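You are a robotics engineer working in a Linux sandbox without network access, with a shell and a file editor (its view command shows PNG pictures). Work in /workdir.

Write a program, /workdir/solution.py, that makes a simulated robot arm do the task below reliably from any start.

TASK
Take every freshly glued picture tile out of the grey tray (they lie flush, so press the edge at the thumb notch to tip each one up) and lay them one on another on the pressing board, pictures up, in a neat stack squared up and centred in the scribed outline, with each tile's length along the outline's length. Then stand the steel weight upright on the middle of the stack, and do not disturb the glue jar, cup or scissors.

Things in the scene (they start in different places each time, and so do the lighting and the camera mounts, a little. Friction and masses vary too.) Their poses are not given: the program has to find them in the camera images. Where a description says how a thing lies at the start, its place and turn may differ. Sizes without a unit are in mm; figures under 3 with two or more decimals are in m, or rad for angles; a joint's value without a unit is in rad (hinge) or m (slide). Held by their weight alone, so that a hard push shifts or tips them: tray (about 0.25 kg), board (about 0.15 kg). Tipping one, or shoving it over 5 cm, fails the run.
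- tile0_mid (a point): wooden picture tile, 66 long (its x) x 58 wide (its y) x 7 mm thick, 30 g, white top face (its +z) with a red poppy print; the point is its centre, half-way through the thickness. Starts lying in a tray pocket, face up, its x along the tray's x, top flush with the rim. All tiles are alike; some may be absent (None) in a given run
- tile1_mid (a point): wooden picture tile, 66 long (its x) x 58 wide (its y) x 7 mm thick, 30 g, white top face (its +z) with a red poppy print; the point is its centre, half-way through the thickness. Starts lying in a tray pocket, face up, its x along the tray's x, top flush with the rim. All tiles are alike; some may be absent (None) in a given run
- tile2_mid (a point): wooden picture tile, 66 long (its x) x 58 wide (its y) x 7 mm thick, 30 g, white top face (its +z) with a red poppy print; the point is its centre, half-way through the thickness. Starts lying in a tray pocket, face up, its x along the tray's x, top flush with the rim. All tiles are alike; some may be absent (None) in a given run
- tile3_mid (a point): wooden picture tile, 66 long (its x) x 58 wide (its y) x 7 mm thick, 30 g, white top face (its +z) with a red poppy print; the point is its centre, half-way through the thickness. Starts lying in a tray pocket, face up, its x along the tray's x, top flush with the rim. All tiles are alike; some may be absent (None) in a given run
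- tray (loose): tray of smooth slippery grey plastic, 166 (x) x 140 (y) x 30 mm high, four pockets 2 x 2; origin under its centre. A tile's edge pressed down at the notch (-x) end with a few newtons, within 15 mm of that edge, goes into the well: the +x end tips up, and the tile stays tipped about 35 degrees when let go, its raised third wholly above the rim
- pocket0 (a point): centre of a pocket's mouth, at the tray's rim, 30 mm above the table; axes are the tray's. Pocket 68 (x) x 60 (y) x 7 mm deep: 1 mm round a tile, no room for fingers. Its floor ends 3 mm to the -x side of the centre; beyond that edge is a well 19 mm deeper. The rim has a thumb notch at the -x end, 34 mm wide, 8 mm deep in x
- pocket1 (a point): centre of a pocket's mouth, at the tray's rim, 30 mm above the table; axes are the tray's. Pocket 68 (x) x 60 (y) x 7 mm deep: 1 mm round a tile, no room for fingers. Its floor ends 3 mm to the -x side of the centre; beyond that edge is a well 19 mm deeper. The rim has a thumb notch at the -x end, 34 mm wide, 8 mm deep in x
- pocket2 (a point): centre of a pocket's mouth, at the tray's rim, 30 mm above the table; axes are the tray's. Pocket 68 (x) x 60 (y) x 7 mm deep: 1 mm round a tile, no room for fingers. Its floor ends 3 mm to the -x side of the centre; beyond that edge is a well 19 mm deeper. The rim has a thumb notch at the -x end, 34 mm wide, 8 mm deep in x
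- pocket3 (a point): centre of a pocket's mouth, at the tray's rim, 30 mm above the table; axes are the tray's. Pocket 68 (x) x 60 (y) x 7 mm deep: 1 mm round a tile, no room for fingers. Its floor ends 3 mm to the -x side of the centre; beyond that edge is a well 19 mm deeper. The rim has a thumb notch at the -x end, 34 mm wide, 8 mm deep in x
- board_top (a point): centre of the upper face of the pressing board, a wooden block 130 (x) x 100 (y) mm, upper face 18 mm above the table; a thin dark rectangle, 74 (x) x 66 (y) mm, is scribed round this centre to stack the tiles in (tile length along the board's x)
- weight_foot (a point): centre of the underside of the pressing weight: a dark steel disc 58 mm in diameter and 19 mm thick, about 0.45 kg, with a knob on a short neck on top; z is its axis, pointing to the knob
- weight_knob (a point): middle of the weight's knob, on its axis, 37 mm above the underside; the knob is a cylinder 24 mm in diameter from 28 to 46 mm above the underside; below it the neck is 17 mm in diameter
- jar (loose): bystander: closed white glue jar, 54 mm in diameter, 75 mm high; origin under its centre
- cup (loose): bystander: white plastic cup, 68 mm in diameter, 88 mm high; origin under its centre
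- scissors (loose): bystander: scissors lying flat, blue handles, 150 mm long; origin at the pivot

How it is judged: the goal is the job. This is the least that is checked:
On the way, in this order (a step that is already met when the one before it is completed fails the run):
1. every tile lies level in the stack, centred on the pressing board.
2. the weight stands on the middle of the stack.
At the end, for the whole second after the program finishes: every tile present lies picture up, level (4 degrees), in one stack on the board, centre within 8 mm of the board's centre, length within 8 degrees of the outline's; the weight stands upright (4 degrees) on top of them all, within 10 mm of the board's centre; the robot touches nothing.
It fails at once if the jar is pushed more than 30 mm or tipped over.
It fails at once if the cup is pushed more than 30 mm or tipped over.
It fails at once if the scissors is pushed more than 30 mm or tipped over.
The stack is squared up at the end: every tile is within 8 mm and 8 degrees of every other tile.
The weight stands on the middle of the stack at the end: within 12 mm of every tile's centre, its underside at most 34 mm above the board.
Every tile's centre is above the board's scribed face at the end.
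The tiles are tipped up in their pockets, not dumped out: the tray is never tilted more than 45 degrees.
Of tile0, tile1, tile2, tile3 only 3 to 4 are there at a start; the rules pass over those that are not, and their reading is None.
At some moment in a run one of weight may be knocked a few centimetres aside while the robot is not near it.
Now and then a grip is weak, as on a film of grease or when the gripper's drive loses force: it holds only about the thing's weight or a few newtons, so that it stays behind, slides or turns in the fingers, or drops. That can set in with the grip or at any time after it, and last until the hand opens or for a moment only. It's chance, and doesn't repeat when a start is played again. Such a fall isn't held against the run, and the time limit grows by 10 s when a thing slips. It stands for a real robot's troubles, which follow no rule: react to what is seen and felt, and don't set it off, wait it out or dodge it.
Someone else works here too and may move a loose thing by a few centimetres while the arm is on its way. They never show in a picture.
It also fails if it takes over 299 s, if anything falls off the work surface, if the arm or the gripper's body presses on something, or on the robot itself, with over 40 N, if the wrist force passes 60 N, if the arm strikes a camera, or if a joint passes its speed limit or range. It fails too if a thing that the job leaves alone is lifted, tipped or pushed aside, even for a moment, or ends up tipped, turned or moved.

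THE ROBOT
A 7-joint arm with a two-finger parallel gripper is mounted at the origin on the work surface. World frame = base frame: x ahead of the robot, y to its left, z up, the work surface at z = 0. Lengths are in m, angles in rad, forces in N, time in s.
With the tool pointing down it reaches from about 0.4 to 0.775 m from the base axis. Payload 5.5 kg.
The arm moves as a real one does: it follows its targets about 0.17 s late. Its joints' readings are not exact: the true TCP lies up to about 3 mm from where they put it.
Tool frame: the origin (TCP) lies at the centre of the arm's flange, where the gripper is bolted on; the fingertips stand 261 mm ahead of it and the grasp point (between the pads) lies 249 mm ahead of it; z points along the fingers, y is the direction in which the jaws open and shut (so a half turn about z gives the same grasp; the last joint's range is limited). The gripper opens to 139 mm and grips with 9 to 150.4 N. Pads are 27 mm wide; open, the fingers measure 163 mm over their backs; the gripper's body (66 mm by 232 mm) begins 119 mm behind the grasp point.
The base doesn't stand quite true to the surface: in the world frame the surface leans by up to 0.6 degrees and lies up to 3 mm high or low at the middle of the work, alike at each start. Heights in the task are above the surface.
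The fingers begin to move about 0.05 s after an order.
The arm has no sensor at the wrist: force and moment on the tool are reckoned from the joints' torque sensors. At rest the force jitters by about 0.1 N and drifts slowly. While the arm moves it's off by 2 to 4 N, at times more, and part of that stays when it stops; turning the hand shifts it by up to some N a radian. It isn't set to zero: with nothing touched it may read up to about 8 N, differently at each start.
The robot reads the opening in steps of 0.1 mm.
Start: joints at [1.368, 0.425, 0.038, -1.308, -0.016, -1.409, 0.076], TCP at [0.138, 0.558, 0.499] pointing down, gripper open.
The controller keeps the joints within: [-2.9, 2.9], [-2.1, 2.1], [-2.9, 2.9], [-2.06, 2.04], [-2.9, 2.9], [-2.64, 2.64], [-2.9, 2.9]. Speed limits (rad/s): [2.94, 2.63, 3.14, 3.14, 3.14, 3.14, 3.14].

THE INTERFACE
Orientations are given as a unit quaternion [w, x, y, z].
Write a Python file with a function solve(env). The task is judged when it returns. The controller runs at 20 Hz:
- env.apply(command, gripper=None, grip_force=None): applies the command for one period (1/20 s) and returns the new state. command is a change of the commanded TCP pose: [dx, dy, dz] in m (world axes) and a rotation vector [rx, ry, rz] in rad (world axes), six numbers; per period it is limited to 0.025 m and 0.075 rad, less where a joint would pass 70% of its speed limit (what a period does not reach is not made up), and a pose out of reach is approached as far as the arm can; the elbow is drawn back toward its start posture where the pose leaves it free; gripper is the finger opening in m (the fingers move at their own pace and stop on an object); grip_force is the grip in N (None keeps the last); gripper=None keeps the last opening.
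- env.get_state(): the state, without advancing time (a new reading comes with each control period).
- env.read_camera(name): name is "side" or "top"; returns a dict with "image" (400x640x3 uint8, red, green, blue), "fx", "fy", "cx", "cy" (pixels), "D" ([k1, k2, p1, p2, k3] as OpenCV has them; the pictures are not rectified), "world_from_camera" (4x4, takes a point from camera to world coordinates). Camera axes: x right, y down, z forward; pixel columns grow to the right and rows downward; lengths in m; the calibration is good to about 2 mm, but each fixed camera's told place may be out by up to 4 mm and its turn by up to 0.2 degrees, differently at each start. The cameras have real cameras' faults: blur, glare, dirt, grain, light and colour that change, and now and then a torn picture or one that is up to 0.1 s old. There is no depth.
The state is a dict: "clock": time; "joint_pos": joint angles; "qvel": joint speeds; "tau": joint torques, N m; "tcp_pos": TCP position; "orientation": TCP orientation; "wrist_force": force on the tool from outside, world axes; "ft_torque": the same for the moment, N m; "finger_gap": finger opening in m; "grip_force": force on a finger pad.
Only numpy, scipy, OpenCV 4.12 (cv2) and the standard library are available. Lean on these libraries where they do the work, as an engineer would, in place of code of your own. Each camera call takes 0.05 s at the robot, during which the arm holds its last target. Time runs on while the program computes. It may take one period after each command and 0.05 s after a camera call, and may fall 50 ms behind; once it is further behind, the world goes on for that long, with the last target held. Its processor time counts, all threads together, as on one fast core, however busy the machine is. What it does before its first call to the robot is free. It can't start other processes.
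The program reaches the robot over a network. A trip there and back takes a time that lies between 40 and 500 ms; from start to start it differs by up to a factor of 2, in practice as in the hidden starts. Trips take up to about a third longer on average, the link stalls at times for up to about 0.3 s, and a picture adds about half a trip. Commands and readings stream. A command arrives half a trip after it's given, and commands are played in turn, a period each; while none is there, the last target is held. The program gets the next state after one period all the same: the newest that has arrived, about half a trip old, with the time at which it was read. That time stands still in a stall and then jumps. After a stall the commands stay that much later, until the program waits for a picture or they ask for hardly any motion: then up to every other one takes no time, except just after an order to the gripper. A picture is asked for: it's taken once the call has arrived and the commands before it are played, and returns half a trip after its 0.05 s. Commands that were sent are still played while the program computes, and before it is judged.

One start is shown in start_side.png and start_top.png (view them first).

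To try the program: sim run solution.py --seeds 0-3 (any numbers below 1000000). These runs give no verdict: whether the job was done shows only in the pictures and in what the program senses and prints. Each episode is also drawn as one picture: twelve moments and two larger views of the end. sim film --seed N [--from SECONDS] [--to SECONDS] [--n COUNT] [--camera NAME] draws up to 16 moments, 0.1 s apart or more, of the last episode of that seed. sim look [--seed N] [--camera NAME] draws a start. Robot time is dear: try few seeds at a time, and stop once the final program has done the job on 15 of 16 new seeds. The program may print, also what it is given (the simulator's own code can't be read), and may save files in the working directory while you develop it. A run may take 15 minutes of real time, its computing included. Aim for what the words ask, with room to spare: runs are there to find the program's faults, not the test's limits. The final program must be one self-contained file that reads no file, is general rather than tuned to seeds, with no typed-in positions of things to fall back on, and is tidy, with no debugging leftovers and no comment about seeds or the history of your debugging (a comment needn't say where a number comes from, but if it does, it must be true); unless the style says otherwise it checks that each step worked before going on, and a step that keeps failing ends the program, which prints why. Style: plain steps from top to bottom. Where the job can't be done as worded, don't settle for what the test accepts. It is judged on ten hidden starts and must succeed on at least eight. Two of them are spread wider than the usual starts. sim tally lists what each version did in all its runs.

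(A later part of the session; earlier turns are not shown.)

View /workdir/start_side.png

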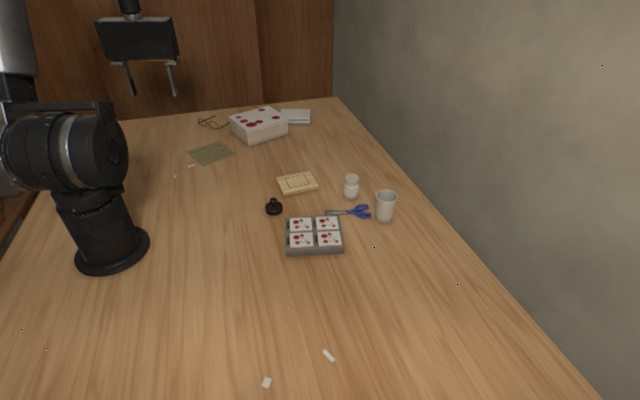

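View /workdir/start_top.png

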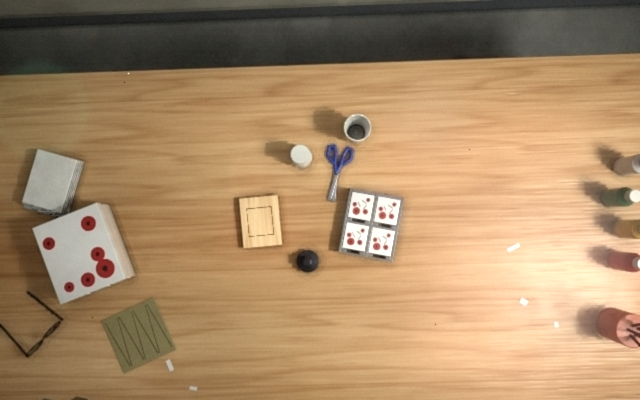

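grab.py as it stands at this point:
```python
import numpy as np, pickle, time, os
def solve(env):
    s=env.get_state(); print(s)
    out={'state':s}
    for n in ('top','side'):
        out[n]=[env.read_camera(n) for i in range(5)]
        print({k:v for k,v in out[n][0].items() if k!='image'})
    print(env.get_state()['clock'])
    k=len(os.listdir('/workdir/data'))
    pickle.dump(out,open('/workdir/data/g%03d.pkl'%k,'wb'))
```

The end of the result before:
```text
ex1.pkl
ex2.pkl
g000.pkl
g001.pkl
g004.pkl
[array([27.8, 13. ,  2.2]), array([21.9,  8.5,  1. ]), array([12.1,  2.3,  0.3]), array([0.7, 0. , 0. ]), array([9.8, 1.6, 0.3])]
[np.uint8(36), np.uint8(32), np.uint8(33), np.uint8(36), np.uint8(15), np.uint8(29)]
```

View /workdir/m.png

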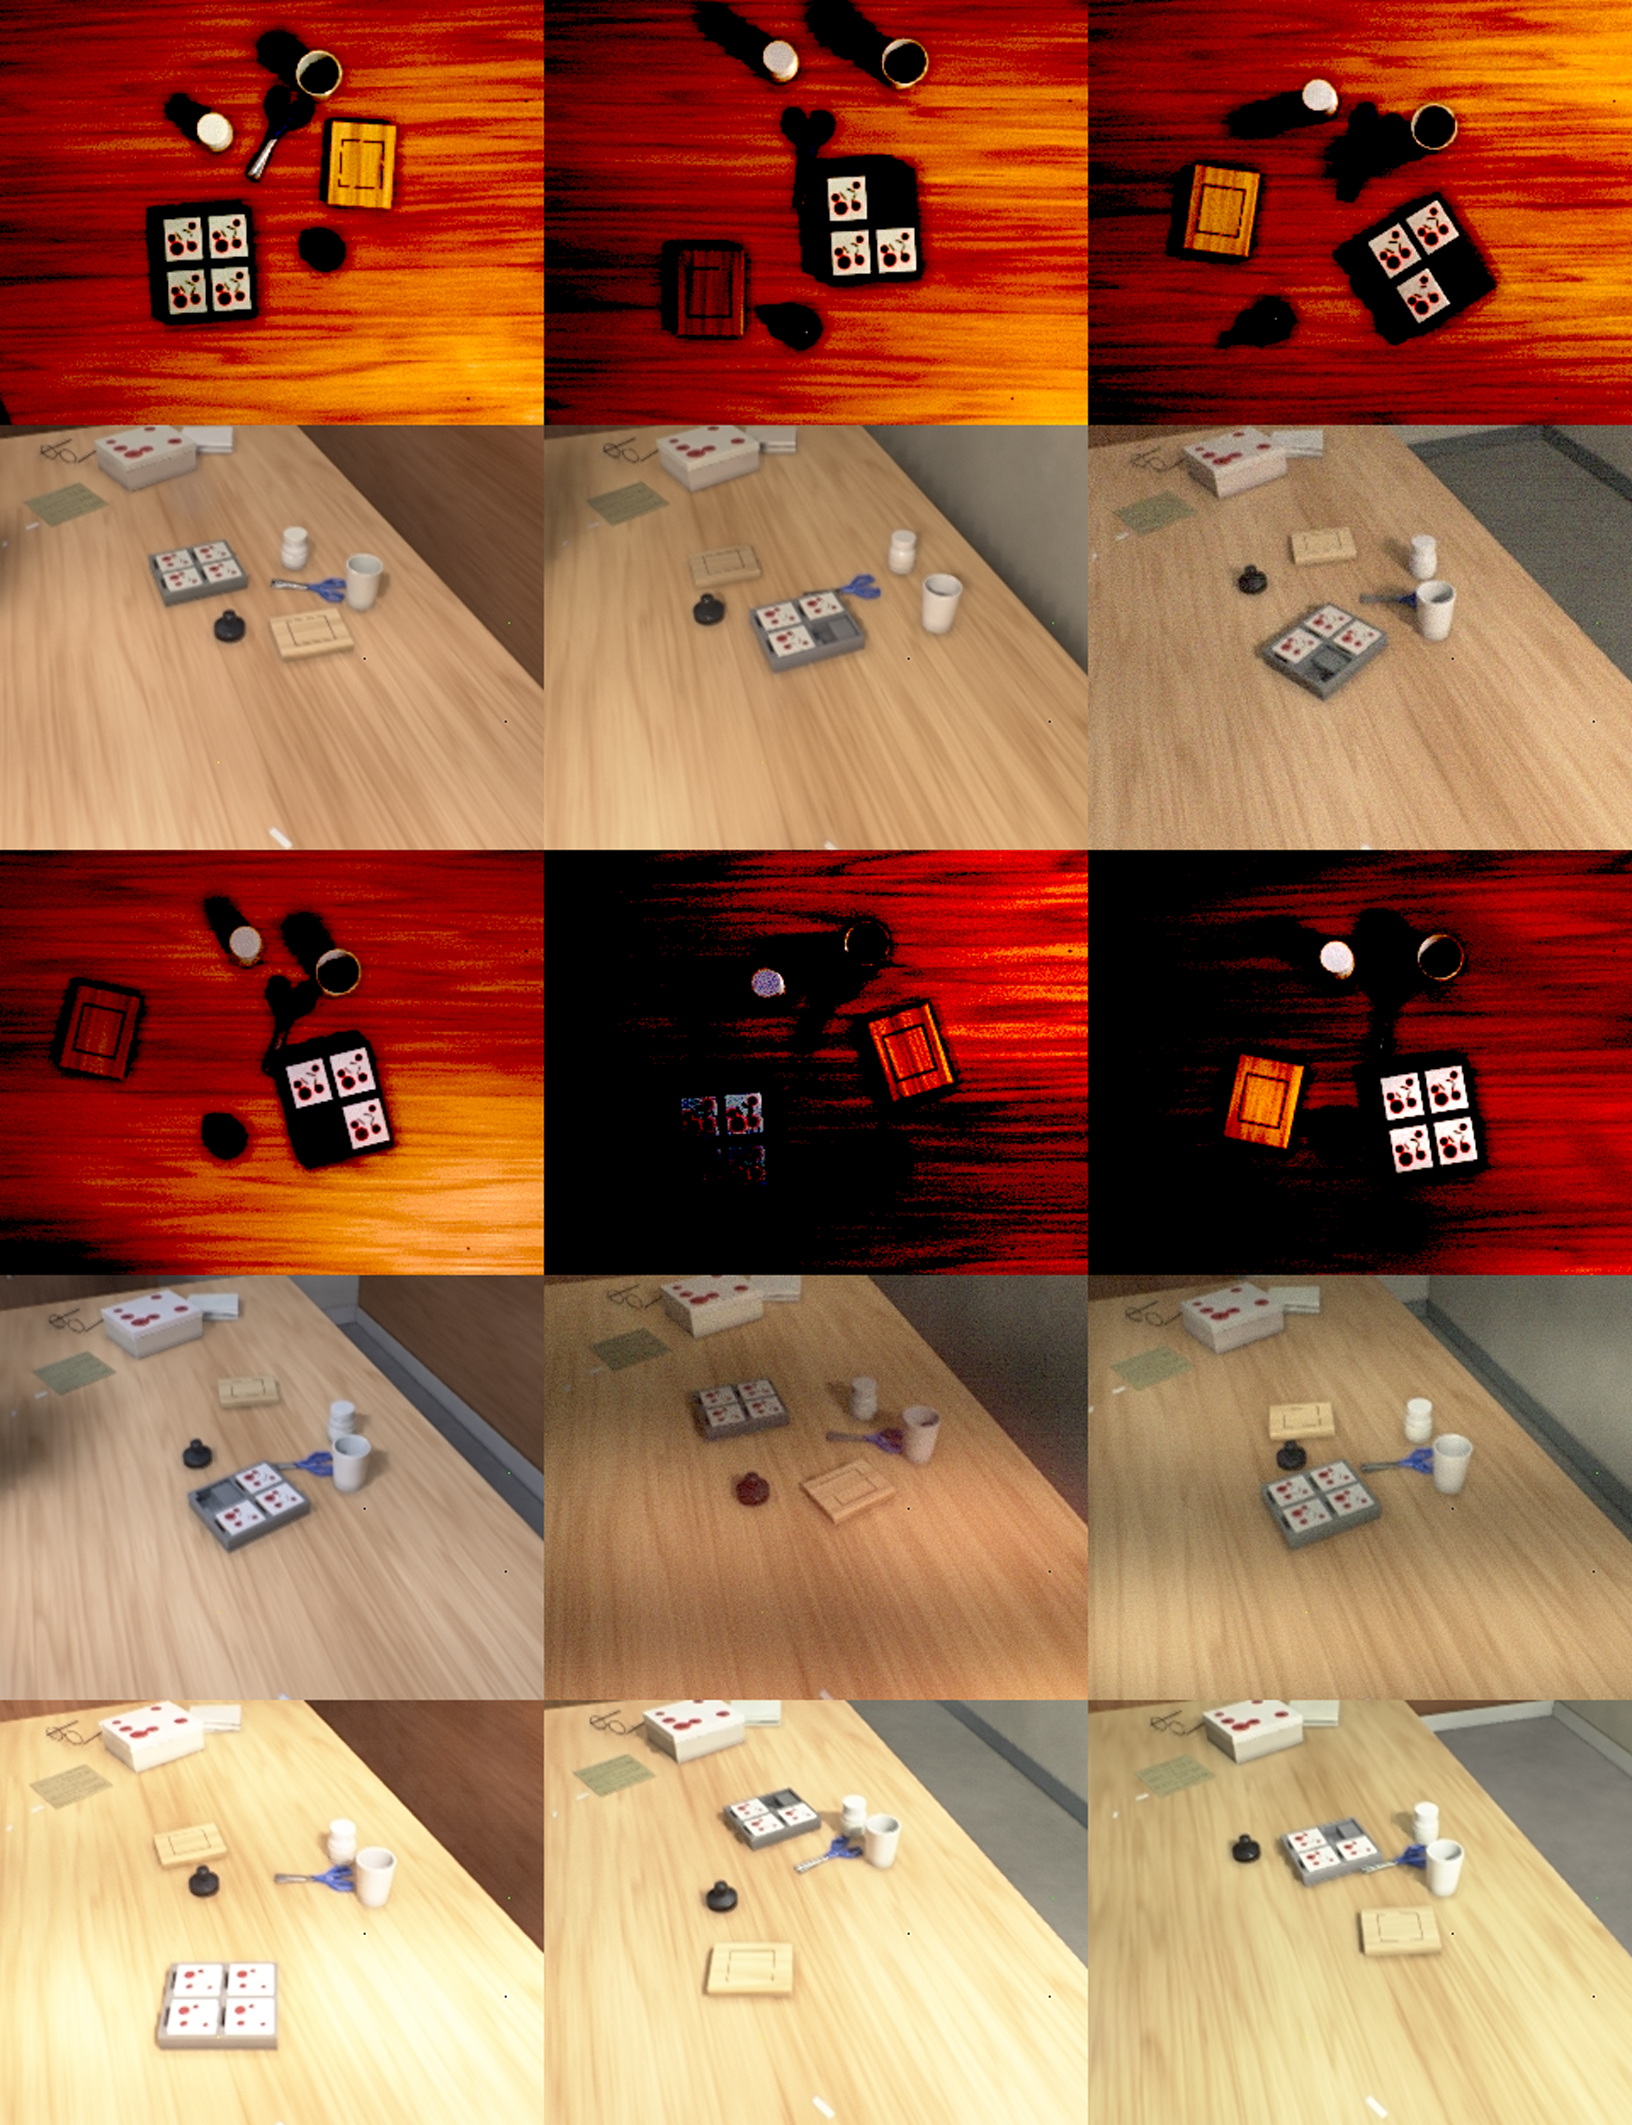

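```bash
cd /workdir; cat > grab.py <<'E'
import numpy as np, pickle
def solve(env):
    out={'top':[env.read_camera('top') for i in range(24)],'side':[env.read_camera('side') for i in range(4)]}
    print([round(k['image'][150:300,200:440,0].mean()) for k in out['top']], env.get_state()['clock'])
    n='/workdir/data/d%d.pkl'%int(out['top'][0]['world_from_camera'][0,3]*1e5); print(n)
    pickle.dump(out,open(n,'wb'))
E
sim run grab.py --seeds 133,148
```

```text
seed 133: ran (8.12 s)
  peaks (forces smoothed over 0.04 s; joint_speed as a share of its limit): {'wrist_N': 0.05, 'joint_speed': 0.0}
  printed:
    [5, 9, 8, 9, 8, 9, 9, 24, 9, 23, 9, 28, 13, 9, 9, 29, 8, 5, 8, 9, 9, 27, 10, 31] 6.75
    /workdir/data/d55963.pkl
seed 148: ran (6.67 s)
  peaks (forces smoothed over 0.04 s; joint_speed as a share of its limit): {'wrist_N': 0.05, 'joint_speed': 0.0}
  printed:
    [16, 17, 17, 14, 17, 15, 17, 16, 16, 16, 16, 24, 15, 17, 15, 24, 15, 17, 16, 17, 16, 15, 1, 15] 5.325
    /workdir/data/d56551.pkl
2 run
```

```bash
cd /workdir; cat > solution.py <<'E'
"""Take the picture tiles out of the tray, stack them on the board and stand the weight on them.

Every tile takes three steps: one finger tips it up; it is lifted out by its raised end and laid
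level on a free spot of the table; there it is gripped afresh, at its middle, and stacked.
Both cameras look after every step, and what they show decides the next one, so a slip or a
moved thing is dealt with by the same steps.  Lengths are in m, angles in rad.
"""
from collections import namedtuple

import cv2
import numpy as np
from scipy import ndimage
from scipy.optimize import least_squares
from scipy.spatial.transform import Rotation

cv2.setNumThreads(1)
DEG = np.pi / 180
UP = np.array([0.0, 0.0, 1.0])

# The things: half length and half width, heights.
TILE, TILE_THICK = np.array([0.033, 0.029]), 0.007
POPPIES = [(-0.0142, 0.0105, 0.0088), (0.0017, 0.0174, 0.0049),      # x, y, radius on a tile
           (-0.0122, -0.0124, 0.0059), (0.0186, -0.0146, 0.0042)]
TRAY, TRAY_TOP = np.array([0.083, 0.070]), 0.030
POCKETS = np.array([(x, y) for x in (-0.036, 0.044) for y in (-0.034, 0.034)])
BOARD, BOARD_TOP = np.array([0.065, 0.050]), 0.018
OUTLINE = np.array([0.037, 0.033])
WEIGHT_PARTS = [(0.029, 0.0, 0.019), (0.0085, 0.019, 0.028), (0.012, 0.028, 0.046)]  # radius, z, z
WEIGHT_RADIUS, WEIGHT_TOP, KNOB_WIDTH = 0.029, 0.046, 0.024

# The robot.
FINGER_LENGTH, FINGER_THICK, PAD_WIDTH = 0.261, 0.010, 0.027
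GRIP_FORCE = 15.0       # N; so light that a held thing gives way before the wrist is overloaded
TOUCH_FORCE = 6.0       # N
TOUCH_LEAD = 0.0011     # the arm is stiff: each mm commanded past a contact adds nearly 30 N
PARK = np.array([0.33, 0.05, 0.20])     # fingertips here leave both cameras a clear view
SAFE_HEIGHT = 0.11      # above the tallest bystander

# The search in the pictures.
CELL = 0.0025
WORK_CENTRE, WORK_HALF = np.array([0.56, 0.0]), np.array([0.26, 0.44])

# What counts as done.
STACK_TOLERANCE, TURN_TOLERANCE, WEIGHT_TOLERANCE = 0.0035, 3 * DEG, 0.005
LEVEL_TOLERANCE = 9 * DEG
PATIENCE = 7            # steps in a row that may bring the job no further


class Retry(Exception):
    """A step went wrong: look again and carry on from what is seen."""


class GiveUp(Exception):
    """The job cannot be finished."""


# ------------------------------------------------------------------------------------ geometry

class Pose(namedtuple("Pose", "x y z yaw pitch roll", defaults=(0.0, 0.0, 0.0))):
    """Centre of a thing's upper face and its turn."""

    @property
    def xy(self):
        return np.array([self.x, self.y])

    @property
    def rotation(self):
        return Rotation.from_euler("ZYX", self[3:])

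    @property
    def tilt(self):
        return np.arccos(np.cos(self.pitch) * np.cos(self.roll))

    def place(self, points):
        """World coordinates of points given in the thing's frame."""
        return points @ self.rotation.as_matrix().T + self[:3]

    def distance(self, xy, half):
        """How far points lie outside a rectangle round this pose (negative inside)."""
        beyond = np.abs(turned(xy - self.xy, -self.yaw)) - half
        return np.linalg.norm(np.maximum(beyond, 0), axis=-1) + np.minimum(beyond.max(axis=-1), 0)


def turned(xy, yaw):
    c, s = np.cos(yaw), np.sin(yaw)
    return np.asarray(xy) @ np.array([[c, s], [-s, c]])


def half_turn(angle):
    """The same line's direction, between -90 and 90 degrees."""
    return (angle + np.pi / 2) % np.pi - np.pi / 2


def grid(half, cell=CELL):
    """Points (rows along y, columns along x) that cover a rectangle round the origin."""
    nx, ny = np.ceil(np.asarray(half) / cell).astype(int)
    x, y = np.meshgrid(np.arange(-nx, nx + 1) * cell, np.arange(-ny, ny + 1) * cell)
    return np.stack([x, y, np.zeros_like(x)], axis=-1)


def box_corners(low, high):
    return np.array(np.meshgrid(*zip(low, high))).reshape(3, -1).T


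def hand_rotation(yaw, lean=0.0, spin=0.0):
    """Fingers down, jaws across the heading `yaw`; `lean` tips the wrist along the heading."""
    return Rotation.from_euler("ZYZ", [yaw, lean, spin]) * Rotation.from_euler("x", np.pi)


class Correction:
    """A small error that varies over the table, interpolated between the places it was measured."""

    def __init__(self, default):
        self.default, self.samples = default, []

    def note(self, xy, value):
        self.samples = [s for s in self.samples if np.linalg.norm(s[0] - xy) > 0.03]
        self.samples.append((np.array(xy), value))

    def gaps(self, xy):
        return np.array([np.linalg.norm(place - xy) for place, _ in self.samples])

    def at(self, xy):
        if not self.samples:
            return self.default
        weights = 1 / (self.gaps(xy) ** 2 + 0.02 ** 2)
        return np.average([value for _, value in self.samples], axis=0, weights=weights)


# -------------------------------------------------------------------------------------- vision

# A flat picture to look for: square arrays over grid(), and the layer of a View it is compared to.
Pattern = namedtuple("Pattern", "layer points values mask")


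def blur(image, sigma):
    return cv2.GaussianBlur(np.float32(image), (0, 0), sigma)


def local_contrast(image):
    """Lines and edges, whatever the light."""
    around = blur(image, 2.5)
    return np.tanh(6 * (blur(image, 0.7) - around) / (around + 3))


def standardised(values):
    values = values - values.mean()
    return values / (np.linalg.norm(values) + 1e-6)


class View:
    """The mean of some frames of one camera.  `shift` makes it agree with the other camera."""

    def __init__(self, frames, shift):
        camera = frames[0]
        self.shift = shift
        self.position = camera["world_from_camera"][:3, 3]
        self.rotation = camera["world_from_camera"][:3, :3]
        self.matrix = np.array([[camera["fx"], 0, camera["cx"]], [0, camera["fy"], camera["cy"]],
                                [0, 0, 1]])
        self.distortion = np.asarray(camera["D"], float)
        image = np.mean([frame["image"] for frame in frames], axis=0, dtype=np.float32)
        self.layers = {"print": blur(image[..., 1:].mean(axis=2), 0.6),
                       "edges": local_contrast(image[..., :2].mean(axis=2)),
                       "shade": 30 * np.log(blur(image.max(axis=2), 0.6) + 10)}
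        self.layers["edges"] *= 30

    def pixels(self, points):
        flat = points.reshape(-1, 3)
        flat = flat + np.append(self.shift.at(flat[:, :2].mean(axis=0)), 0)
        pixels, _ = cv2.projectPoints((flat - self.position) @ self.rotation, np.zeros(3),
                                      np.zeros(3), self.matrix, self.distortion)
        return pixels.reshape(points.shape[:-1] + (2,))

    def sample(self, layer, points):
        pixels = np.moveaxis(self.pixels(points), -1, 0)[::-1]
        return ndimage.map_coordinates(self.layers[layer], pixels, float, order=1, mode="nearest")

    def along_ray(self, points, z):
        """Where points would be if they looked the same from this camera but lay at height z."""
        rays = np.asarray(points) - self.position
        return self.position + rays * (z - self.position[2]) / rays[..., 2:]

    def at_height(self, pose, z):
        return Pose(*self.along_ray(pose[:3], z), *pose[3:])

    def blank(self, corners):
        """Wipe out the edges where a convex body stands in the way."""
        hull = cv2.convexHull(np.int32(np.round(self.pixels(corners))))
        cv2.fillConvexPoly(self.layers["edges"], hull, 0)

    def search(self, pattern, centre, half, z, yaws, count=1):
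        """The `count` level poses in a rectangle at height z that match a pattern best."""
        size = len(pattern.values)
        points = grid(np.asarray(half) + CELL * (size // 2)) + [*centre, z]
        plan = self.sample(pattern.layer, points)
        scores = []
        for yaw in yaws:
            turn = cv2.getRotationMatrix2D((size // 2, size // 2), -yaw / DEG, 1)
            values, mask = (cv2.warpAffine(np.float64(a), turn, (size, size))
                            for a in (pattern.values, pattern.mask))
            mask = mask > 0.5
            kernel = np.zeros_like(values)
            kernel[mask] = standardised(values[mask])
            total, squares = (cv2.filter2D(a, -1, np.float64(mask)) for a in (plan, plan ** 2))
            spread = squares - total ** 2 / mask.sum() + 0.05 * mask.sum()
            scores.append(cv2.filter2D(plan, -1, kernel) / np.sqrt(spread))
        inner = np.s_[size // 2:-(size // 2), size // 2:-(size // 2)]
        best, which, points = np.max(scores, 0)[inner], np.argmax(scores, 0)[inner], points[inner]
        peaks = np.argwhere(best == ndimage.maximum_filter(best, round(0.04 / CELL) + 1))
        peaks = sorted(map(tuple, peaks), key=lambda peak: -best[peak])[:count]
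        return [(best[peak], Pose(*points[peak], yaws[which[peak]])) for peak in peaks]

    def mismatch(self, pattern, pose):
        seen = self.sample(pattern.layer, pose.place(pattern.points[pattern.mask]))
        return standardised(seen) - standardised(pattern.values[pattern.mask])

    def match(self, pattern, pose):
        """Correlation of the picture with a pattern at a pose."""
        mismatch = self.mismatch(pattern, pose)
        return 1 - max(mismatch @ mismatch, 1e-9) / 2

    def cut_out(self, pose, half, holes=(), hole_half=None):
        """The edges of a thing and its close surroundings as a pattern, but for parts that change."""
        points = grid([np.linalg.norm(half + 0.008)] * 2)
        mask = np.all(np.abs(points[..., :2]) <= half + 0.008, axis=-1)
        for hole in holes:
            mask &= np.any(np.abs(points[..., :2] - hole) > hole_half, axis=-1)
        return Pattern("edges", points, self.sample("edges", pose.place(points)), mask)

    def follow(self, pattern, pose):
        """Where a thing that was at `pose` is now, and how well it matches there."""
        yaws = pose.yaw + np.arange(-24, 25, 4) * DEG
        _, found = self.search(pattern, pose.xy, (0.08, 0.08), pose.z, yaws)[0]
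        found = fit([self], pattern, found, "x y yaw")
        return found, self.match(pattern, found)


def fit(views, pattern, pose, free):
    """Refine the named parts of a pose until the pattern matches the views best."""
    index = [Pose._fields.index(name) for name in free.split()]
    unit = np.array([0.001, 0.001, 0.001, 0.03, 0.03, 0.03])[index]

    def changed(step):
        values = np.array(pose)
        values[index] += step * unit
        return Pose(*values)

    def mismatch(step):
        return np.concatenate([view.mismatch(pattern, changed(step)) for view in views])

    return changed(least_squares(mismatch, np.zeros(len(index)), ftol=1e-4, max_nfev=25).x)


def tile_pattern():
    points = grid([np.linalg.norm(TILE)] * 2)
    values = np.ones(points.shape[:2])
    for x, y, radius in POPPIES:
        values -= 0.5 + 0.5 * np.tanh((radius - np.linalg.norm(points - [x, y, 0], axis=-1)) / 0.0025)
    return Pattern("print", points, values, np.all(np.abs(points[..., :2]) < TILE - 0.0025, axis=-1))


def board_pattern():
    points = grid([np.linalg.norm(BOARD + 0.006)] * 2)
    edge, line = (Pose(0, 0, 0).distance(points[..., :2], half) for half in (BOARD, OUTLINE))
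    picture = 140 - 10 * np.tanh(edge / 0.0015) - 45 * np.exp(-(line / 0.0018) ** 2)
    return Pattern("edges", points, local_contrast(picture), edge < 0.006)


def weight_pattern(view, foot):
    """The weight's dark silhouette as one camera sees it, cast on the plane it stands on."""
    points = grid([0.1, 0.1])
    silhouette = np.zeros(points.shape[:2], np.uint8)
    angles = np.linspace(0, 2 * np.pi, 32)
    for radius, *heights in WEIGHT_PARTS:
        rims = np.array([[radius * np.cos(a), radius * np.sin(a), z] for a in angles for z in heights])
        cells = (view.along_ray(rims + foot[:3], foot.z)[:, :2] - foot.xy - points[0, 0, :2]) / CELL
        cv2.fillConvexPoly(silhouette, cv2.convexHull(np.int32(cells * 16)), 255, shift=4)
    return Pattern("shade", points, -blur(silhouette, 1.0), ndimage.distance_transform_edt(silhouette == 0) < 5)


TILE_PATTERN, BOARD_PATTERN = tile_pattern(), board_pattern()

# `state` is one of "pocket", "askew" (tipped, or anywhere it cannot be stacked from), "flat", "stacked".
Tile = namedtuple("Tile", "pose state")


class Scene:
    """Where the things are, in the top camera's coordinates with heights above the table."""

    def __init__(self, env):
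        self.env = env
        self.shifts = {"top": Correction(np.zeros(2)), "side": Correction(np.zeros(2))}
        self.tiles, self.stacked, self.weight = [], 0, None

    def photograph(self, name, count=2):
        """Take `count` frames, or more if they are dark."""
        frames = []
        while len(frames) < count or (len(frames) < 6 and sum(f["image"].mean() for f in frames) < 50):
            frames.append(self.env.read_camera(name))
        return View(frames, self.shifts[name])

    def survey(self):
        """The first look: count the tiles and learn what tray and board look like."""
        self.top, self.side = self.photograph("top", 4), self.photograph("side", 3)
        poses = [fit([self.top], TILE_PATTERN, pose, "x y yaw") for pose in self.tile_candidates()]
        poses = [pose for pose in poses if self.top.match(TILE_PATTERN, pose) > 0.75]
        if len(poses) not in (3, 4):
            raise Retry(f"{len(poses)} tiles are seen, not 3 or 4")
        self.count = len(poses)
        yaw = np.angle(sum(np.exp(1j * pose.yaw) for pose in poses))
        places = turned([pose.xy for pose in poses], -yaw)
        centre = (places.min(axis=0) + places.max(axis=0)) / 2 - POCKETS.mean(axis=0)
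        self.tray = Pose(*turned(centre, yaw), TRAY_TOP, yaw)
        for pose in poses:
            self.align_side(pose)

        found = self.top.search(BOARD_PATTERN, WORK_CENTRE, WORK_HALF, BOARD_TOP,
                                np.arange(-90, 90, 5) * DEG, count=8)
        found = [pose for _, pose in found if self.tray.distance(pose.xy, TRAY) > 0.04]
        if found:
            self.board = fit([self.top], BOARD_PATTERN, found[0], "x y yaw")
        if not found or self.top.match(BOARD_PATTERN, self.board) < 0.4:
            raise Retry("the board is not seen")
        self.tray_pattern = self.top.cut_out(self.tray, TRAY, POCKETS, TILE + 0.003)
        self.board_pattern = self.top.cut_out(self.board, BOARD, [(0, 0)], OUTLINE + 0.008)
        self.tiles = [Tile(pose, "pocket") for pose in poses]
        self.find_weight()

    def look(self):
        self.top, self.side = self.photograph("top"), self.photograph("side")
        tray, match = self.top.follow(self.tray_pattern, self.tray)
        if match > 0.4:
            self.tray = tray
        board, match = self.top.follow(self.board_pattern, self.board)
        if match < 0.4:
            raise Retry("the board is not seen")
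        self.board = board
        self.find_tiles()
        self.find_weight()

    def align_side(self, pose):
        """Make the side camera agree with the top one at a tile whose height is known."""
        _, seen = self.side.search(TILE_PATTERN, pose.xy, (0.025, 0.025), pose.z, [pose.yaw])[0]
        seen = fit([self.side], TILE_PATTERN, seen, "x y")
        if self.side.match(TILE_PATTERN, seen) > 0.7:
            shift = self.shifts["side"]
            shift.note(pose.xy, shift.at(pose.xy) + seen.xy - pose.xy)

    def tile_candidates(self):
        found = self.top.search(TILE_PATTERN, WORK_CENTRE, WORK_HALF, TRAY_TOP,
                                np.arange(-180, 180, 10) * DEG, count=7)
        return [pose for score, pose in found if score > 0.55]

    def measure_tile(self, guess):
        """A tile's whole pose from both cameras, or None if it is no tile."""
        guess = fit([self.top], TILE_PATTERN, guess, "x y yaw")
        starts = [self.top.at_height(guess, z)._replace(pitch=pitch * DEG, roll=roll * DEG)
                  for z in np.arange(0.007, 0.055, 0.005)
                  for pitch, roll in ((0, 0), (-30, 0), (30, 0), (0, -30), (0, 30))]
        start = max(starts, key=lambda pose: self.side.match(TILE_PATTERN, pose))
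        pose = fit([self.top, self.side], TILE_PATTERN, start, "x y z yaw pitch roll")
        if self.top.match(TILE_PATTERN, pose) > 0.78 and self.side.match(TILE_PATTERN, pose) > 0.6:
            return pose
        if self.top.match(TILE_PATTERN, guess) > 0.82:      # hidden from the side: take it as level
            on_tray = self.tray.distance(guess.xy, TRAY) < 0
            return self.top.at_height(guess, TRAY_TOP if on_tray else TILE_THICK)
        return None

    def find_tiles(self):
        """Sort the tiles in sight by how they lie.  Those out of sight are in the stack."""
        poses = [pose for pose in map(self.measure_tile, self.tile_candidates()) if pose]
        level_on_board = [pose for pose in poses if pose.tilt < LEVEL_TOLERANCE
                          and self.board.distance(pose.xy, BOARD) < 0]
        uppermost = max(level_on_board, key=lambda pose: pose.z, default=None)
        poses = [pose for pose in poses if pose is uppermost or pose not in level_on_board]
        self.stacked = max(self.count - len(poses), 0)
        self.tiles = []
        for pose in poses:
            if pose.tilt >= LEVEL_TOLERANCE:
                self.tiles.append(Tile(pose, "askew"))
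                continue
            if pose is uppermost:
                state, z = "flat", self.stack_top + TILE_THICK
            elif self.tray.distance(pose.xy, TRAY) > 0:
                state, z = "flat", TILE_THICK
            elif pose.z < TRAY_TOP + TILE_THICK / 2:
                state, z = "pocket", TRAY_TOP
            else:
                state, z = "askew", TRAY_TOP + TILE_THICK
            level = Pose(*self.top.along_ray(pose[:3], z), pose.yaw)
            level = fit([self.top], TILE_PATTERN, level, "x y yaw")
            if pose is uppermost and np.linalg.norm(level.xy - self.board.xy) < STACK_TOLERANCE \
                    and abs(half_turn(level.yaw - self.board.yaw)) < TURN_TOLERANCE:
                state = "stacked"
                self.align_side(level)
            self.tiles.append(Tile(level, state))
        self.stacked += sum(tile.state == "stacked" for tile in self.tiles)

    def find_weight(self):
        """The weight's foot: the side camera finds it, the top one tells what it stands on."""
        pattern = weight_pattern(self.side, Pose(*WORK_CENTRE, 0))
        found = []
        for _, guess in self.side.search(pattern, WORK_CENTRE, WORK_HALF, 0, [0], count=2):
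            for z in {0, BOARD_TOP, self.stack_top}:
                foot = self.side.at_height(guess, z)
                if z == 0 or self.board.distance(foot.xy, BOARD) < 0.01:
                    from_side = weight_pattern(self.side, foot)
                    foot = fit([self.side], from_side, foot, "x y")
                    match = self.side.match(from_side, foot)
                    if match > 0.6:
                        found.append((match + self.top.match(weight_pattern(self.top, foot), foot), foot))
        if not found:
            raise Retry("the weight is not seen")
        self.weight = max(found)[1]

    @property
    def stack_top(self):
        return BOARD_TOP + self.stacked * TILE_THICK

    def obstacles(self):
        """Pose (with the height as z) and half sizes of the things that the job handles."""
        return [(self.tray, TRAY), (self.board, BOARD),
                (self.board._replace(z=self.stack_top), TILE + 0.004),
                (self.weight._replace(z=self.weight.z + WEIGHT_TOP), np.full(2, WEIGHT_RADIUS))]

    def height_near(self, points, margin):
        """The top of the tallest obstacle within `margin` of any of the points."""
        return max([0.0] + [pose.z for pose, half in self.obstacles()
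                            if pose.distance(points, half).min() < margin])

    def free_spot(self):
        """A bare place on the table within easy reach, near the way from tray to board."""
        spots = grid((0.07, 0.33), 0.01).reshape(-1, 3)[:, :2] + [0.44, 0]
        spots = spots[np.linalg.norm(spots, axis=1) > 0.42]
        things = self.obstacles() + [(tile.pose, TILE) for tile in self.tiles]
        room = np.min([pose.distance(spots, half) for pose, half in things], axis=0)
        way = sum(np.linalg.norm(spots - pose.xy, axis=1) for pose in (self.tray, self.board))
        return spots[np.argmax(np.minimum(room, 0.11) - 0.08 * way - 0.1 * spots[:, 0])]


# ----------------------------------------------------------------------------------------- arm

class Arm:
    """Moves the point midway between the fingertips, in the robot's coordinates."""

    def __init__(self, env):
        self.env, self.state = env, env.get_state()
        self.tip, self.rotation = self.measured()
        self.held = None        # the finger gap while something is held

    def measured(self):
        rotation = Rotation.from_quat(np.roll(self.state["orientation"], -1))
        return self.state["tcp_pos"] + rotation.apply(FINGER_LENGTH * UP), rotation

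    def step(self, tip=None, rotation=None, opening=None):
        """One control period."""
        tip = self.tip if tip is None else tip
        rotation = self.rotation if rotation is None else rotation
        shift = tip - self.tip - rotation.apply(FINGER_LENGTH * UP) + self.rotation.apply(FINGER_LENGTH * UP)
        command = np.concatenate([shift, (rotation * self.rotation.inv()).as_rotvec()])
        self.state = self.env.apply(command, opening, None if opening is None else GRIP_FORCE)
        self.tip, self.rotation = tip, rotation
        if self.held and self.state["finger_gap"] < self.held - 0.007:
            self.held = None
            raise Retry("it slipped out of the fingers")

    def move(self, tip, rotation=None, speed=0.28, via=None):
        """Glide to a pose at a mean `speed`, straight or in a curve that bends towards `via`."""
        start, first, tip = self.tip, self.rotation, np.asarray(tip, float)
        via = (start + tip) / 2 if via is None else via
        turn = np.zeros(3) if rotation is None else (rotation * first.inv()).as_rotvec()
        swing = np.linalg.norm((Rotation.from_rotvec(turn) * first).apply(UP) - first.apply(UP))
        length = np.linalg.norm(via - start) + np.linalg.norm(tip - via) + FINGER_LENGTH * swing
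        seconds = max(length / speed, 2 * np.sqrt(length), np.linalg.norm(turn) / 0.85, 0.1)
        for u in (1 - np.cos(np.linspace(0, np.pi, int(seconds * 20) + 2)[1:])) / 2:
            self.step((1 - u) ** 2 * start + 2 * u * (1 - u) * via + u ** 2 * tip,
                      Rotation.from_rotvec(u * turn) * first)

    def move_to_height(self, z, speed=0.15):
        self.move([*self.tip[:2], z], speed=speed)

    def wait_until_steady(self, read, tolerance, ready=lambda: True):
        """Wait, 1.5 s at most, until `ready` holds and a reading has stopped changing."""
        history = []
        for _ in range(120):
            self.step()
            history.append((self.state["clock"], read()))
            now, value = history[-1]
            older = [v for t, v in history if t <= now - 0.095]
            steady = older and np.linalg.norm(value - older[-1]) < tolerance
            if steady and (ready() or now - history[0][0] > 1.5):
                break

    def settle(self, tolerance=0.0005):
        """Wait for the arm to arrive, and make up for motion that the controller left out."""
        def arrived():
            tip, rotation = self.measured()
            return np.linalg.norm(tip - self.tip) < 0.0015 and (rotation * self.rotation.inv()).magnitude() < 0.01

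        for _ in range(3):
            self.wait_until_steady(lambda: self.measured()[0], tolerance, arrived)
            if arrived():
                return
            target = self.tip, self.rotation
            self.tip, self.rotation = self.measured()
            self.move(*target)
        raise Retry("the arm does not get there")

    def feel_down(self, lowest, clearance):
        """Creep down to a touch and back off by `clearance`; returns the touch's height or None.

        The target never leads the last reading by more than TOUCH_LEAD, which bounds the force
        however late the readings come.
        """
        self.settle(0.00015)
        lag = self.measured()[0][2] - self.tip[2]
        untouched = self.state["wrist_force"][2]
        for _ in range(400):
            z = self.measured()[0][2] - lag
            if self.state["wrist_force"][2] - untouched > TOUCH_FORCE:
                self.step(np.append(self.tip[:2], z + clearance))
                return z
            if z < lowest + 0.0004:
                return None
            self.step(np.append(self.tip[:2], min(max(z - TOUCH_LEAD, lowest), self.tip[2])))
        raise Retry("the hand is stuck on its way down")

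    def grip(self, narrowest, widest):
        """Close on something whose width lies in the given range."""
        before = self.state["finger_gap"]
        self.step(opening=narrowest - 0.012)
        self.wait_until_steady(lambda: self.state["finger_gap"], 0.0003,
                               lambda: self.state["finger_gap"] < min(before - 0.002, widest))
        gap = self.state["finger_gap"]
        if not narrowest < gap < widest:
            raise Retry(f"the fingers closed to {gap * 1000:.0f} mm")
        self.held = gap

    def release(self):
        gap, self.held = self.state["finger_gap"], None
        self.step(opening=gap + 0.018)
        self.wait_until_steady(lambda: self.state["finger_gap"], 0.002,
                               lambda: self.state["finger_gap"] > gap + 0.012)

    def park(self):
        if self.tip[2] < SAFE_HEIGHT:
            self.move_to_height(SAFE_HEIGHT, 0.25)
        self.move(PARK, hand_rotation(0))

    def finger_boxes(self):
        """Corners of each finger and of what they hold, as bodies that can block the view."""
        inner = self.state["finger_gap"] / 2
        boxes = [((-0.02, side * (inner - 0.006), -0.14), (0.02, side * (inner + 0.02), 0.008))
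                 for side in (-1, 1)]
        if self.held:
            boxes.append(((-0.04, -0.036, -0.03), (0.04, 0.036, 0.03 if self.held < 0.04 else 0.008)))
        return [self.tip + self.rotation.apply(box_corners(*box)) for box in boxes]


# ------------------------------------------------------------------------------------- the job

class Job:
    def __init__(self, env):
        self.arm, self.scene = Arm(env), Scene(env)
        self.table = Correction(0.0)            # the table's height as the arm feels it
        self.offset = Correction(np.zeros(2))   # from the camera's x, y to the arm's
        self.released = None                    # where the arm let go of a tile since the last look
        self.presses = 0                        # presses since a tile was last lifted out

    def for_arm(self, xy, z):
        return np.append(xy + self.offset.at(xy), z + self.table.at(xy))

    def doubt(self, xy):
        """How far the table's height may be off here."""
        return min([0.008, *(0.0012 + 0.014 * self.table.gaps(xy))])

    def look(self, first=False):
        self.arm.park()
        for tries_left in (2, 1, 0):
            try:
                self.scene.survey() if first else self.scene.look()
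                break
            except Retry as why:
                if not tries_left:
                    raise GiveUp(why)
        self.learn_offset()

    def learn_offset(self):
        """A tile just let go lies midway between the jaws: that shows the camera's error along them."""
        released, self.released = self.released, None
        if released is None:
            return
        jaws = turned([0, 1], released.yaw)
        for pose, state in self.scene.tiles:
            error = released.xy - self.for_arm(pose.xy, 0)[:2]
            if state in ("flat", "stacked") and np.linalg.norm(error) < 0.025 and abs(error @ jaws) < 0.012 \
                    and abs(half_turn(pose.yaw - released.yaw)) < 4 * DEG:
                self.offset.note(pose.xy, self.offset.at(pose.xy) + (error @ jaws) * jaws)

    def glance(self, pose, half):
        """Where a thing under the hand is now, by the side camera; `pose` itself if it has not moved."""
        self.arm.settle(0.002)
        level = Pose(*pose[:4])
        pattern = self.scene.side.cut_out(level, half)
        for _ in range(2):
            view = self.scene.photograph("side", 1)
            for corners in self.arm.finger_boxes():
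                view.blank(corners - (self.for_arm(pose.xy, 0) - [*pose.xy, 0]))
            found, match = view.follow(pattern, level)
            if np.linalg.norm(found.xy - pose.xy) < 0.004 or match < view.match(pattern, level) + 0.1:
                return pose
        return found

    def approach(self, tip, rotation, opening, thing, half):
        """Bring the open hand over a thing and make sure that it is still there."""
        self.arm.step(opening=opening)
        self.arm.move([*tip[:2], max(tip[2], SAFE_HEIGHT)], rotation)
        if tip[2] < SAFE_HEIGHT:
            self.arm.move(tip)
        if self.glance(thing, half) is not thing:
            raise Retry("it has been moved")

    def feel_for(self, xy, z, start, clearance, overrun=0.002):
        """Lower the hand to `start` above height z, then feel for a surface expected at z."""
        expected, doubt = self.for_arm(xy, z)[2], self.doubt(xy)
        self.arm.move_to_height(expected + start + doubt)
        touch = self.arm.feel_down(expected - doubt - overrun, clearance)
        if touch is not None and abs(touch - expected) < doubt + 0.001:
            self.table.note(xy, touch - z)
        return None if touch is None else touch - expected

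    def carry(self, xy, rotation, hang, clearance):
        """Lift a held thing that reaches `hang` below the fingertips and take it, low, to above xy."""
        start, goal = self.arm.tip[:2], self.for_arm(xy, 0)[:2]
        far = max(start, goal, key=lambda point: point[0])
        via = np.array([min(start[0], goal[0]), far[1]])      # keep to the robot's side of the table
        u = np.linspace(0, 1, 30)[:, None]
        path = (1 - u) ** 2 * start + 2 * u * (1 - u) * via + u ** 2 * goal
        height = max(self.scene.height_near(path, 0.06), 0.015) + clearance + hang
        z = max(self.for_arm(point, height)[2] for point in (start, goal))
        self.arm.move_to_height(max(z, self.arm.tip[2] + 0.005), 0.08)
        self.arm.settle(0.002)
        self.arm.move([*goal, self.arm.tip[2]], rotation, 0.2, np.append(via, self.arm.tip[2]))

    def carry_to_board(self, hang, clearance):
        """Bring a held thing over the middle of the board, wherever that is by then."""
        board = self.scene.board
        self.carry(board.xy, hand_rotation(half_turn(board.yaw)), hang, clearance)
        board = self.scene.board = self.glance(board, BOARD)
        self.arm.move([*self.for_arm(board.xy, 0)[:2], self.arm.tip[2]], hand_rotation(half_turn(board.yaw)))
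        return board

    def tip_up(self, tile):
        """Press a tile's notch end with one finger; the lean keeps the other one clear of everything."""
        opening, lean = 0.12, 15 * DEG
        inset = (0.014, 0.010, 0.017)[self.presses % 3]
        self.presses += 1
        spot = tile.xy + turned([inset - TILE[0], 0], tile.yaw)
        side = 1 if np.arctan2(tile.y, tile.x) > tile.yaw else -1
        rotation = hand_rotation(tile.yaw, lean, side * np.pi / 2)
        rim = self.for_arm(spot, TRAY_TOP) - rotation.apply([0, side * (opening / 2 + FINGER_THICK), 0])
        doubt = self.doubt(spot)
        self.approach(rim + 0.035 * UP, rotation, opening, self.scene.tray, TRAY)
        self.arm.move(rim + doubt * UP)
        self.arm.feel_down(rim[2] - 0.012 - doubt, 0.002)

    def choose_grip(self, tile):
        """Heading, centre, fingertip height and width for the best grip from above on a tile's sides."""
        options = []
        for quarter in (0, 1):
            reach, width = TILE[quarter], 2 * TILE[1 - quarter]
            along, across = tile.rotation.apply([(1, 0, 0), (0, 1, 0)] if quarter == 0 else [(0, 1, 0), (1, 0, 0)])
            yaw = half_turn(np.arctan2(across[1], across[0]) + np.pi / 2)
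            pads = grid((PAD_WIDTH / 2, 0.01), 0.005).reshape(-1, 3)[:, :2]
            pads = turned(np.concatenate([pads + [0, side * (width / 2 + 0.011)] for side in (-1, 1)]), yaw)
            for shift in np.arange(-0.024, 0.025, 0.002):
                centre = tile[:3] + shift * along
                floor = self.scene.height_near(centre[:2] + pads, 0.003)
                ends = np.clip(shift + np.array([-1, 1]) * PAD_WIDTH / 2 / np.hypot(*along[:2]), -reach, reach)
                depth = tile.z + max(ends * along[2]) - floor
                merit = min(depth, 0.018) - 0.1 * abs(shift) - 0.05 * abs(across[2]) - 0.001 * quarter
                options.append((merit, yaw, centre[:2], max(floor, centre[2] - 0.016), floor, width))
        return max(options, key=lambda option: option[0])[1:]

    def pick_tile(self, tile):
        """Grip a tile; returns its corners in the hand's frame and the height of the fingertips."""
        yaw, xy, z, floor, width = self.choose_grip(tile)
        level = tile.tilt < LEVEL_TOLERANCE
        if level:
            z = max(z, tile.z - TILE_THICK)
        rotation = hand_rotation(yaw)
        self.approach(self.for_arm(xy, tile.z + 0.06), rotation, width + 0.02, tile, TILE)
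        if z < floor + 0.002:
            self.feel_for(xy, floor, TILE_THICK if level else 0.003, 0.001)
        else:
            self.arm.move(self.for_arm(xy, z + TILE_THICK + self.doubt(xy)))
            self.arm.feel_down(self.for_arm(xy, z + 0.001)[2], 0.001)
        self.arm.grip(width - 0.004, width + 0.006)
        corners = tile.place(box_corners([*-TILE, -TILE_THICK], [*TILE, 0]))
        return yaw, rotation.inv().apply(corners - [*xy, z + 0.001])

    def lay_down(self, tile):
        """Lift out a tipped or stray tile and lay it on the table, the hand leaning to level it."""
        spot = self.scene.free_spot()
        yaw, corners = self.pick_tile(tile)
        self.presses = 0
        normal = tile.rotation.apply(UP)
        slope = np.arctan2(-normal[:2] @ turned([1, 0], yaw), normal[2])
        heading = half_turn(self.scene.board.yaw)
        rotation = hand_rotation(heading, np.clip(slope - 12 * DEG, 0, 25 * DEG))
        xy = spot - rotation.apply(corners.mean(axis=0))[:2]
        self.carry(xy, rotation, corners[:, 2].max(), 0.01)
        # The fingers stay a tile's thickness up, in case it has slipped and lies under them.
        finger = PAD_WIDTH / 2 * abs(rotation.apply([1, 0, 0])[2]) + TILE_THICK
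        z = max(-rotation.apply(corners)[:, 2].min(), finger) + self.doubt(xy)
        self.arm.move(self.for_arm(xy, z), speed=0.08)
        self.arm.settle(0.002)
        self.arm.release()
        self.released = Pose(*self.for_arm(spot, 0), heading)

    def stack(self, tile):
        """Take a level tile by its middle and set it on the stack, feeling for the touch."""
        yaw, corners = self.pick_tile(tile)
        if self.arm.held > 2 * TILE.mean() or np.linalg.norm(corners.mean(axis=0)[:2]) > 0.001:
            return self.set_aside(corners[:, 2].max(), 0.01, TILE_THICK)
        board = self.carry_to_board(0.001, 0.012)
        if self.feel_for(board.xy, self.scene.stack_top + 0.001, TILE_THICK, 0.0003, TILE_THICK) is None:
            raise Retry("the stack is not felt")
        self.arm.release()
        self.released = Pose(*self.arm.tip, half_turn(board.yaw))

    def set_aside(self, hang, clearance, start):
        spot = self.scene.free_spot()
        self.carry(spot, hand_rotation(0), hang, clearance)
        self.feel_for(spot, hang, start, 0.0003)
        self.arm.release()

    def move_weight(self, onto_stack):
        """Take the weight by its knob and stand it on the stack, or else out of the way."""
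        foot, hang = self.scene.weight, 0.024
        rotation = hand_rotation(half_turn(self.scene.board.yaw))
        self.approach(self.for_arm(foot.xy, foot.z + WEIGHT_TOP + 0.04), rotation, 0.056,
                      foot._replace(z=foot.z + 0.015), np.full(2, WEIGHT_RADIUS))
        grip = self.for_arm(foot.xy, foot.z + hang)
        self.arm.move(grip + self.doubt(foot.xy) * UP)
        self.arm.feel_down(grip[2], 0.003)
        self.arm.grip(KNOB_WIDTH - 0.004, KNOB_WIDTH + 0.01)
        if not onto_stack:
            return self.set_aside(hang, 0.017, 0.002)
        board = self.carry_to_board(hang, 0.017)
        if self.feel_for(board.xy, self.scene.stack_top + hang, 0.004, 0.0003, 0.01) is None:
            raise Retry("the stack is not felt")
        self.arm.release()

    def next_step(self):
        """How far the job is, and the name and action of the step that is due (None when done)."""
        scene = self.scene
        loose = [tile for tile in scene.tiles if tile.state != "stacked"]
        progress = 3 * scene.stacked
        if scene.board.distance(scene.weight.xy, BOARD) < WEIGHT_RADIUS - 0.008:
            if not loose and self.stack_seen and scene.weight.z == scene.stack_top \
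                    and np.linalg.norm(scene.weight.xy - scene.board.xy) < WEIGHT_TOLERANCE:
                return progress, None, None
            return 0, "take the weight off the board", lambda: self.move_weight(False)
        self.stack_seen = not loose and bool(scene.tiles)
        if self.stack_seen:
            return progress, "stand the weight on the stack", lambda: self.move_weight(True)
        if not loose:
            return 0, "find the tiles", lambda: None
        pose, state = min(loose, key=lambda tile: (tile.state == "pocket", round(-tile.pose.z, 3), tile.pose.x))
        if state == "pocket":
            return progress, "tip up a tile", lambda: self.tip_up(pose)
        if state == "askew":
            return progress + 1, "lay a tile level", lambda: self.lay_down(pose)
        return progress + 2, "stack a tile", lambda: self.stack(pose)

    def run(self):
        self.look(first=True)
        self.stack_seen = False
        best, idle = -1, 0
        while True:
            progress, name, action = self.next_step()
            if name is None:
                return
            best, idle = (progress, 0) if progress > best else (best, idle + 1)
            if idle >= PATIENCE:
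                raise GiveUp(f"{idle} steps in a row got no further; the next was to {name}")
            print(f"{self.arm.state['clock']:5.1f} s: {name}")
            try:
                action()
            except Retry as why:
                print(f"         {why}")
                self.arm.release()
            self.look()


def solve(env):
    job = Job(env)
    try:
        job.run()
        print(f"Done: {job.scene.count} tiles are stacked under the weight.")
    except GiveUp as why:
        print(f"Stopped: {why}.")
E
cat > tv.py <<'E'
import numpy as np,cv2,pickle,sys,time,glob
import solution as S
from solution import *
np.set_printoptions(precision=3,suppress=True)
class Fake:
    def __init__(s,d): s.d=d;s.i={'top':0,'side':0}
    def read_camera(s,n): s.i[n]+=1; return s.d[n][(s.i[n]-1)%len(s.d[n])]
for f in sorted(glob.glob('data/[gd]*.pkl')):
    sc=Scene(Fake(pickle.load(open(f,'rb'))));t=time.process_time()
    sc.survey();t1=time.process_time()
    print(f,'n',sc.count,'tray',np.array(sc.tray[:4]),'board',np.array(sc.board[:4]),'%.2f'%sc.top.match(BOARD_PATTERN,sc.board),'w',np.array(sc.weight[:3]),'shift',[(1e3*v).round(1) for _,v in sc.shifts['side'].samples])
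    print('   ',[(round(s,2)) for s,p in sc.top.search(TILE_PATTERN, WORK_CENTRE, WORK_HALF, TRAY_TOP,np.arange(-180, 180, 10) * DEG, count=7)])
    t2=time.process_time();sc.look()
    print('   ',t1-t,time.process_time()-t2,[t.state for t in sc.tiles],np.array(sc.tray[:4]),np.array(sc.board[:4]),sc.free_spot(),sc.side.match(weight_pattern(sc.side,sc.weight),sc.weight),sc.top.match(weight_pattern(sc.top,sc.weight),sc.weight))
    for p in sc.tile_candidates():
        p=sc.measure_tile(p)
        if p: print('      ',np.array(p),'%.2f %.2f'%(sc.top.match(TILE_PATTERN,p),sc.side.match(TILE_PATTERN,p)))
E
OMP_NUM_THREADS=1 python3 tv.py
```

```text
data/d55963.pkl n 3 tray [0.51  0.161 0.03  0.074] board [ 0.647 -0.126  0.018  0.294] 0.73 w [ 0.486 -0.079 -0.   ] shift [array([ -4.5, -16.1]), array([ -3.7, -15.7]), array([ -4.8, -17.9])]
    [np.float64(0.78), np.float64(0.76), np.float64(0.74), np.float64(0.71), np.float64(0.54), np.float64(0.53), np.float64(0.53)]
    1.136521122 0.9809798019999998 ['pocket', 'pocket', 'pocket', 'pocket'] [0.508 0.164 0.03  0.057] [ 0.647 -0.126  0.018  0.293] [ 0.38 -0.19] 0.92516446857775 0.7174908490288485
       [ 0.556  0.13   0.03   0.073  0.028 -0.021] 0.92 0.89
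       [ 0.552  0.198  0.03   0.075  0.027 -0.027] 0.91 0.85
       [ 0.477  0.125  0.03   0.074  0.022 -0.025] 0.90 0.89
       [ 0.472  0.193  0.029  0.07   0.031 -0.037] 0.88 0.85
data/d56551.pkl n 4 tray [ 0.539 -0.102  0.03   0.136] board [ 0.576  0.148  0.018 -0.223] 0.74 w [0.526 0.034 0.   ] shift [array([-1.3,  0. ]), array([-1.6, -0.9]), array([-1.7, -0.8]), array([-1.3, -0.1])]
    [np.float64(0.93), np.float64(0.92), np.float64(0.9), np.float64(0.89), np.float64(0.56), np.float64(0.54), np.float64(0.53)]
    1.1800864160000004 1.0408631790000005 ['pocket', 'pocket', 'pocket', 'pocket'] [ 0.54  -0.102  0.03   0.132] [ 0.576  0.148  0.018 -0.223] [0.39 0.16] 0.9140928955613435 0.6697683934675634
       [ 0.587 -0.13   0.03   0.136  0.02  -0.02 ] 0.94 0.95
       [ 0.578 -0.062  0.03   0.139  0.028 -0.026] 0.94 0.93
       [ 0.5   -0.074  0.03   0.139  0.015 -0.023] 0.94 0.94
       [ 0.509 -0.141  0.03   0.135  0.015 -0.02 ] 0.94 0.95
data/g000.pkl n 3 tray [ 0.585 -0.128  0.03   0.16 ] board [ 0.592  0.286  0.018 -0.08 ] 0.68 w [0.569 0.093 0.   ] shift [array([  2.8, -12.6]), array([  2.9, -11.8]), array([  2.4, -13. ])]
    [np.float64(0.98), np.float64(0.97), np.float64(0.96), np.float64(0.64), np.float64(0.61), np.float64(0.6), np.float64(0.59)]
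    1.1049855050000001 0.9975208060000007 ['pocket', 'pocket', 'pocket'] [ 0.585 -0.128  0.03   0.16 ] [ 0.592  0.286  0.018 -0.08 ] [0.42 0.07] 0.884812895196859 0.7573099829765351
       [ 0.545 -0.1    0.03   0.159  0.027 -0.024] 0.98 0.95
       [ 0.555 -0.167  0.03   0.162  0.026 -0.015] 0.98 0.96
       [ 0.623 -0.088  0.03   0.16   0.029 -0.014] 0.98 0.95
data/g001.pkl n 4 tray [ 0.5    0.294  0.03  -0.179] board [ 0.571 -0.145  0.018  0.184] 0.68 w [0.459 0.143 0.   ] shift [array([-5.7, -8.4]), array([-5.8, -9. ]), array([-5.4, -8.2]), array([-5.9, -9.6])]
    [np.float64(0.97), np.float64(0.97), np.float64(0.97), np.float64(0.96), np.float64(0.61), np.float64(0.6), np.float64(0.6)]
    1.1422381699999988 1.016594769000001 ['pocket', 'pocket', 'pocket', 'pocket'] [ 0.5    0.294  0.03  -0.18 ] [ 0.571 -0.145  0.018  0.185] [ 0.42 -0.01] 0.8933135332496601 0.890280950688837
       [ 0.459  0.267  0.03  -0.184  0.006 -0.018] 0.98 0.82
       [ 0.47   0.334  0.03  -0.176  0.01  -0.031] 0.98 0.77
       [ 0.537  0.252  0.03  -0.183  0.008 -0.023] 0.97 0.82
       [ 0.549  0.32   0.03  -0.17   0.032 -0.035] 0.98 0.78
data/g004.pkl n 3 tray [0.538 0.174 0.03  0.053] board [ 0.592 -0.192  0.018 -0.103] 0.73 w [ 0.486 -0.014  0.   ] shift [array([ -2.8, -10.2]), array([-2.3, -9.8]), array([ -2.5, -11.3])]
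    [np.float64(0.86), np.float64(0.82), np.float64(0.81), np.float64(0.58), np.float64(0.56), np.float64(0.56), np.float64(0.56)]
    1.1036125850000005 1.003367453000001 ['pocket', 'pocket', 'pocket'] [0.538 0.174 0.03  0.053] [ 0.593 -0.192  0.018 -0.103] [ 0.4  -0.14] 0.9108839791515868 0.7272407175005307
       [ 0.584  0.143  0.03   0.052  0.017 -0.012] 0.90 0.89
       [ 0.504  0.138  0.03   0.059  0.02  -0.016] 0.85 0.90
       [ 0.5    0.207  0.03   0.053  0.024 -0.028] 0.82 0.86
```

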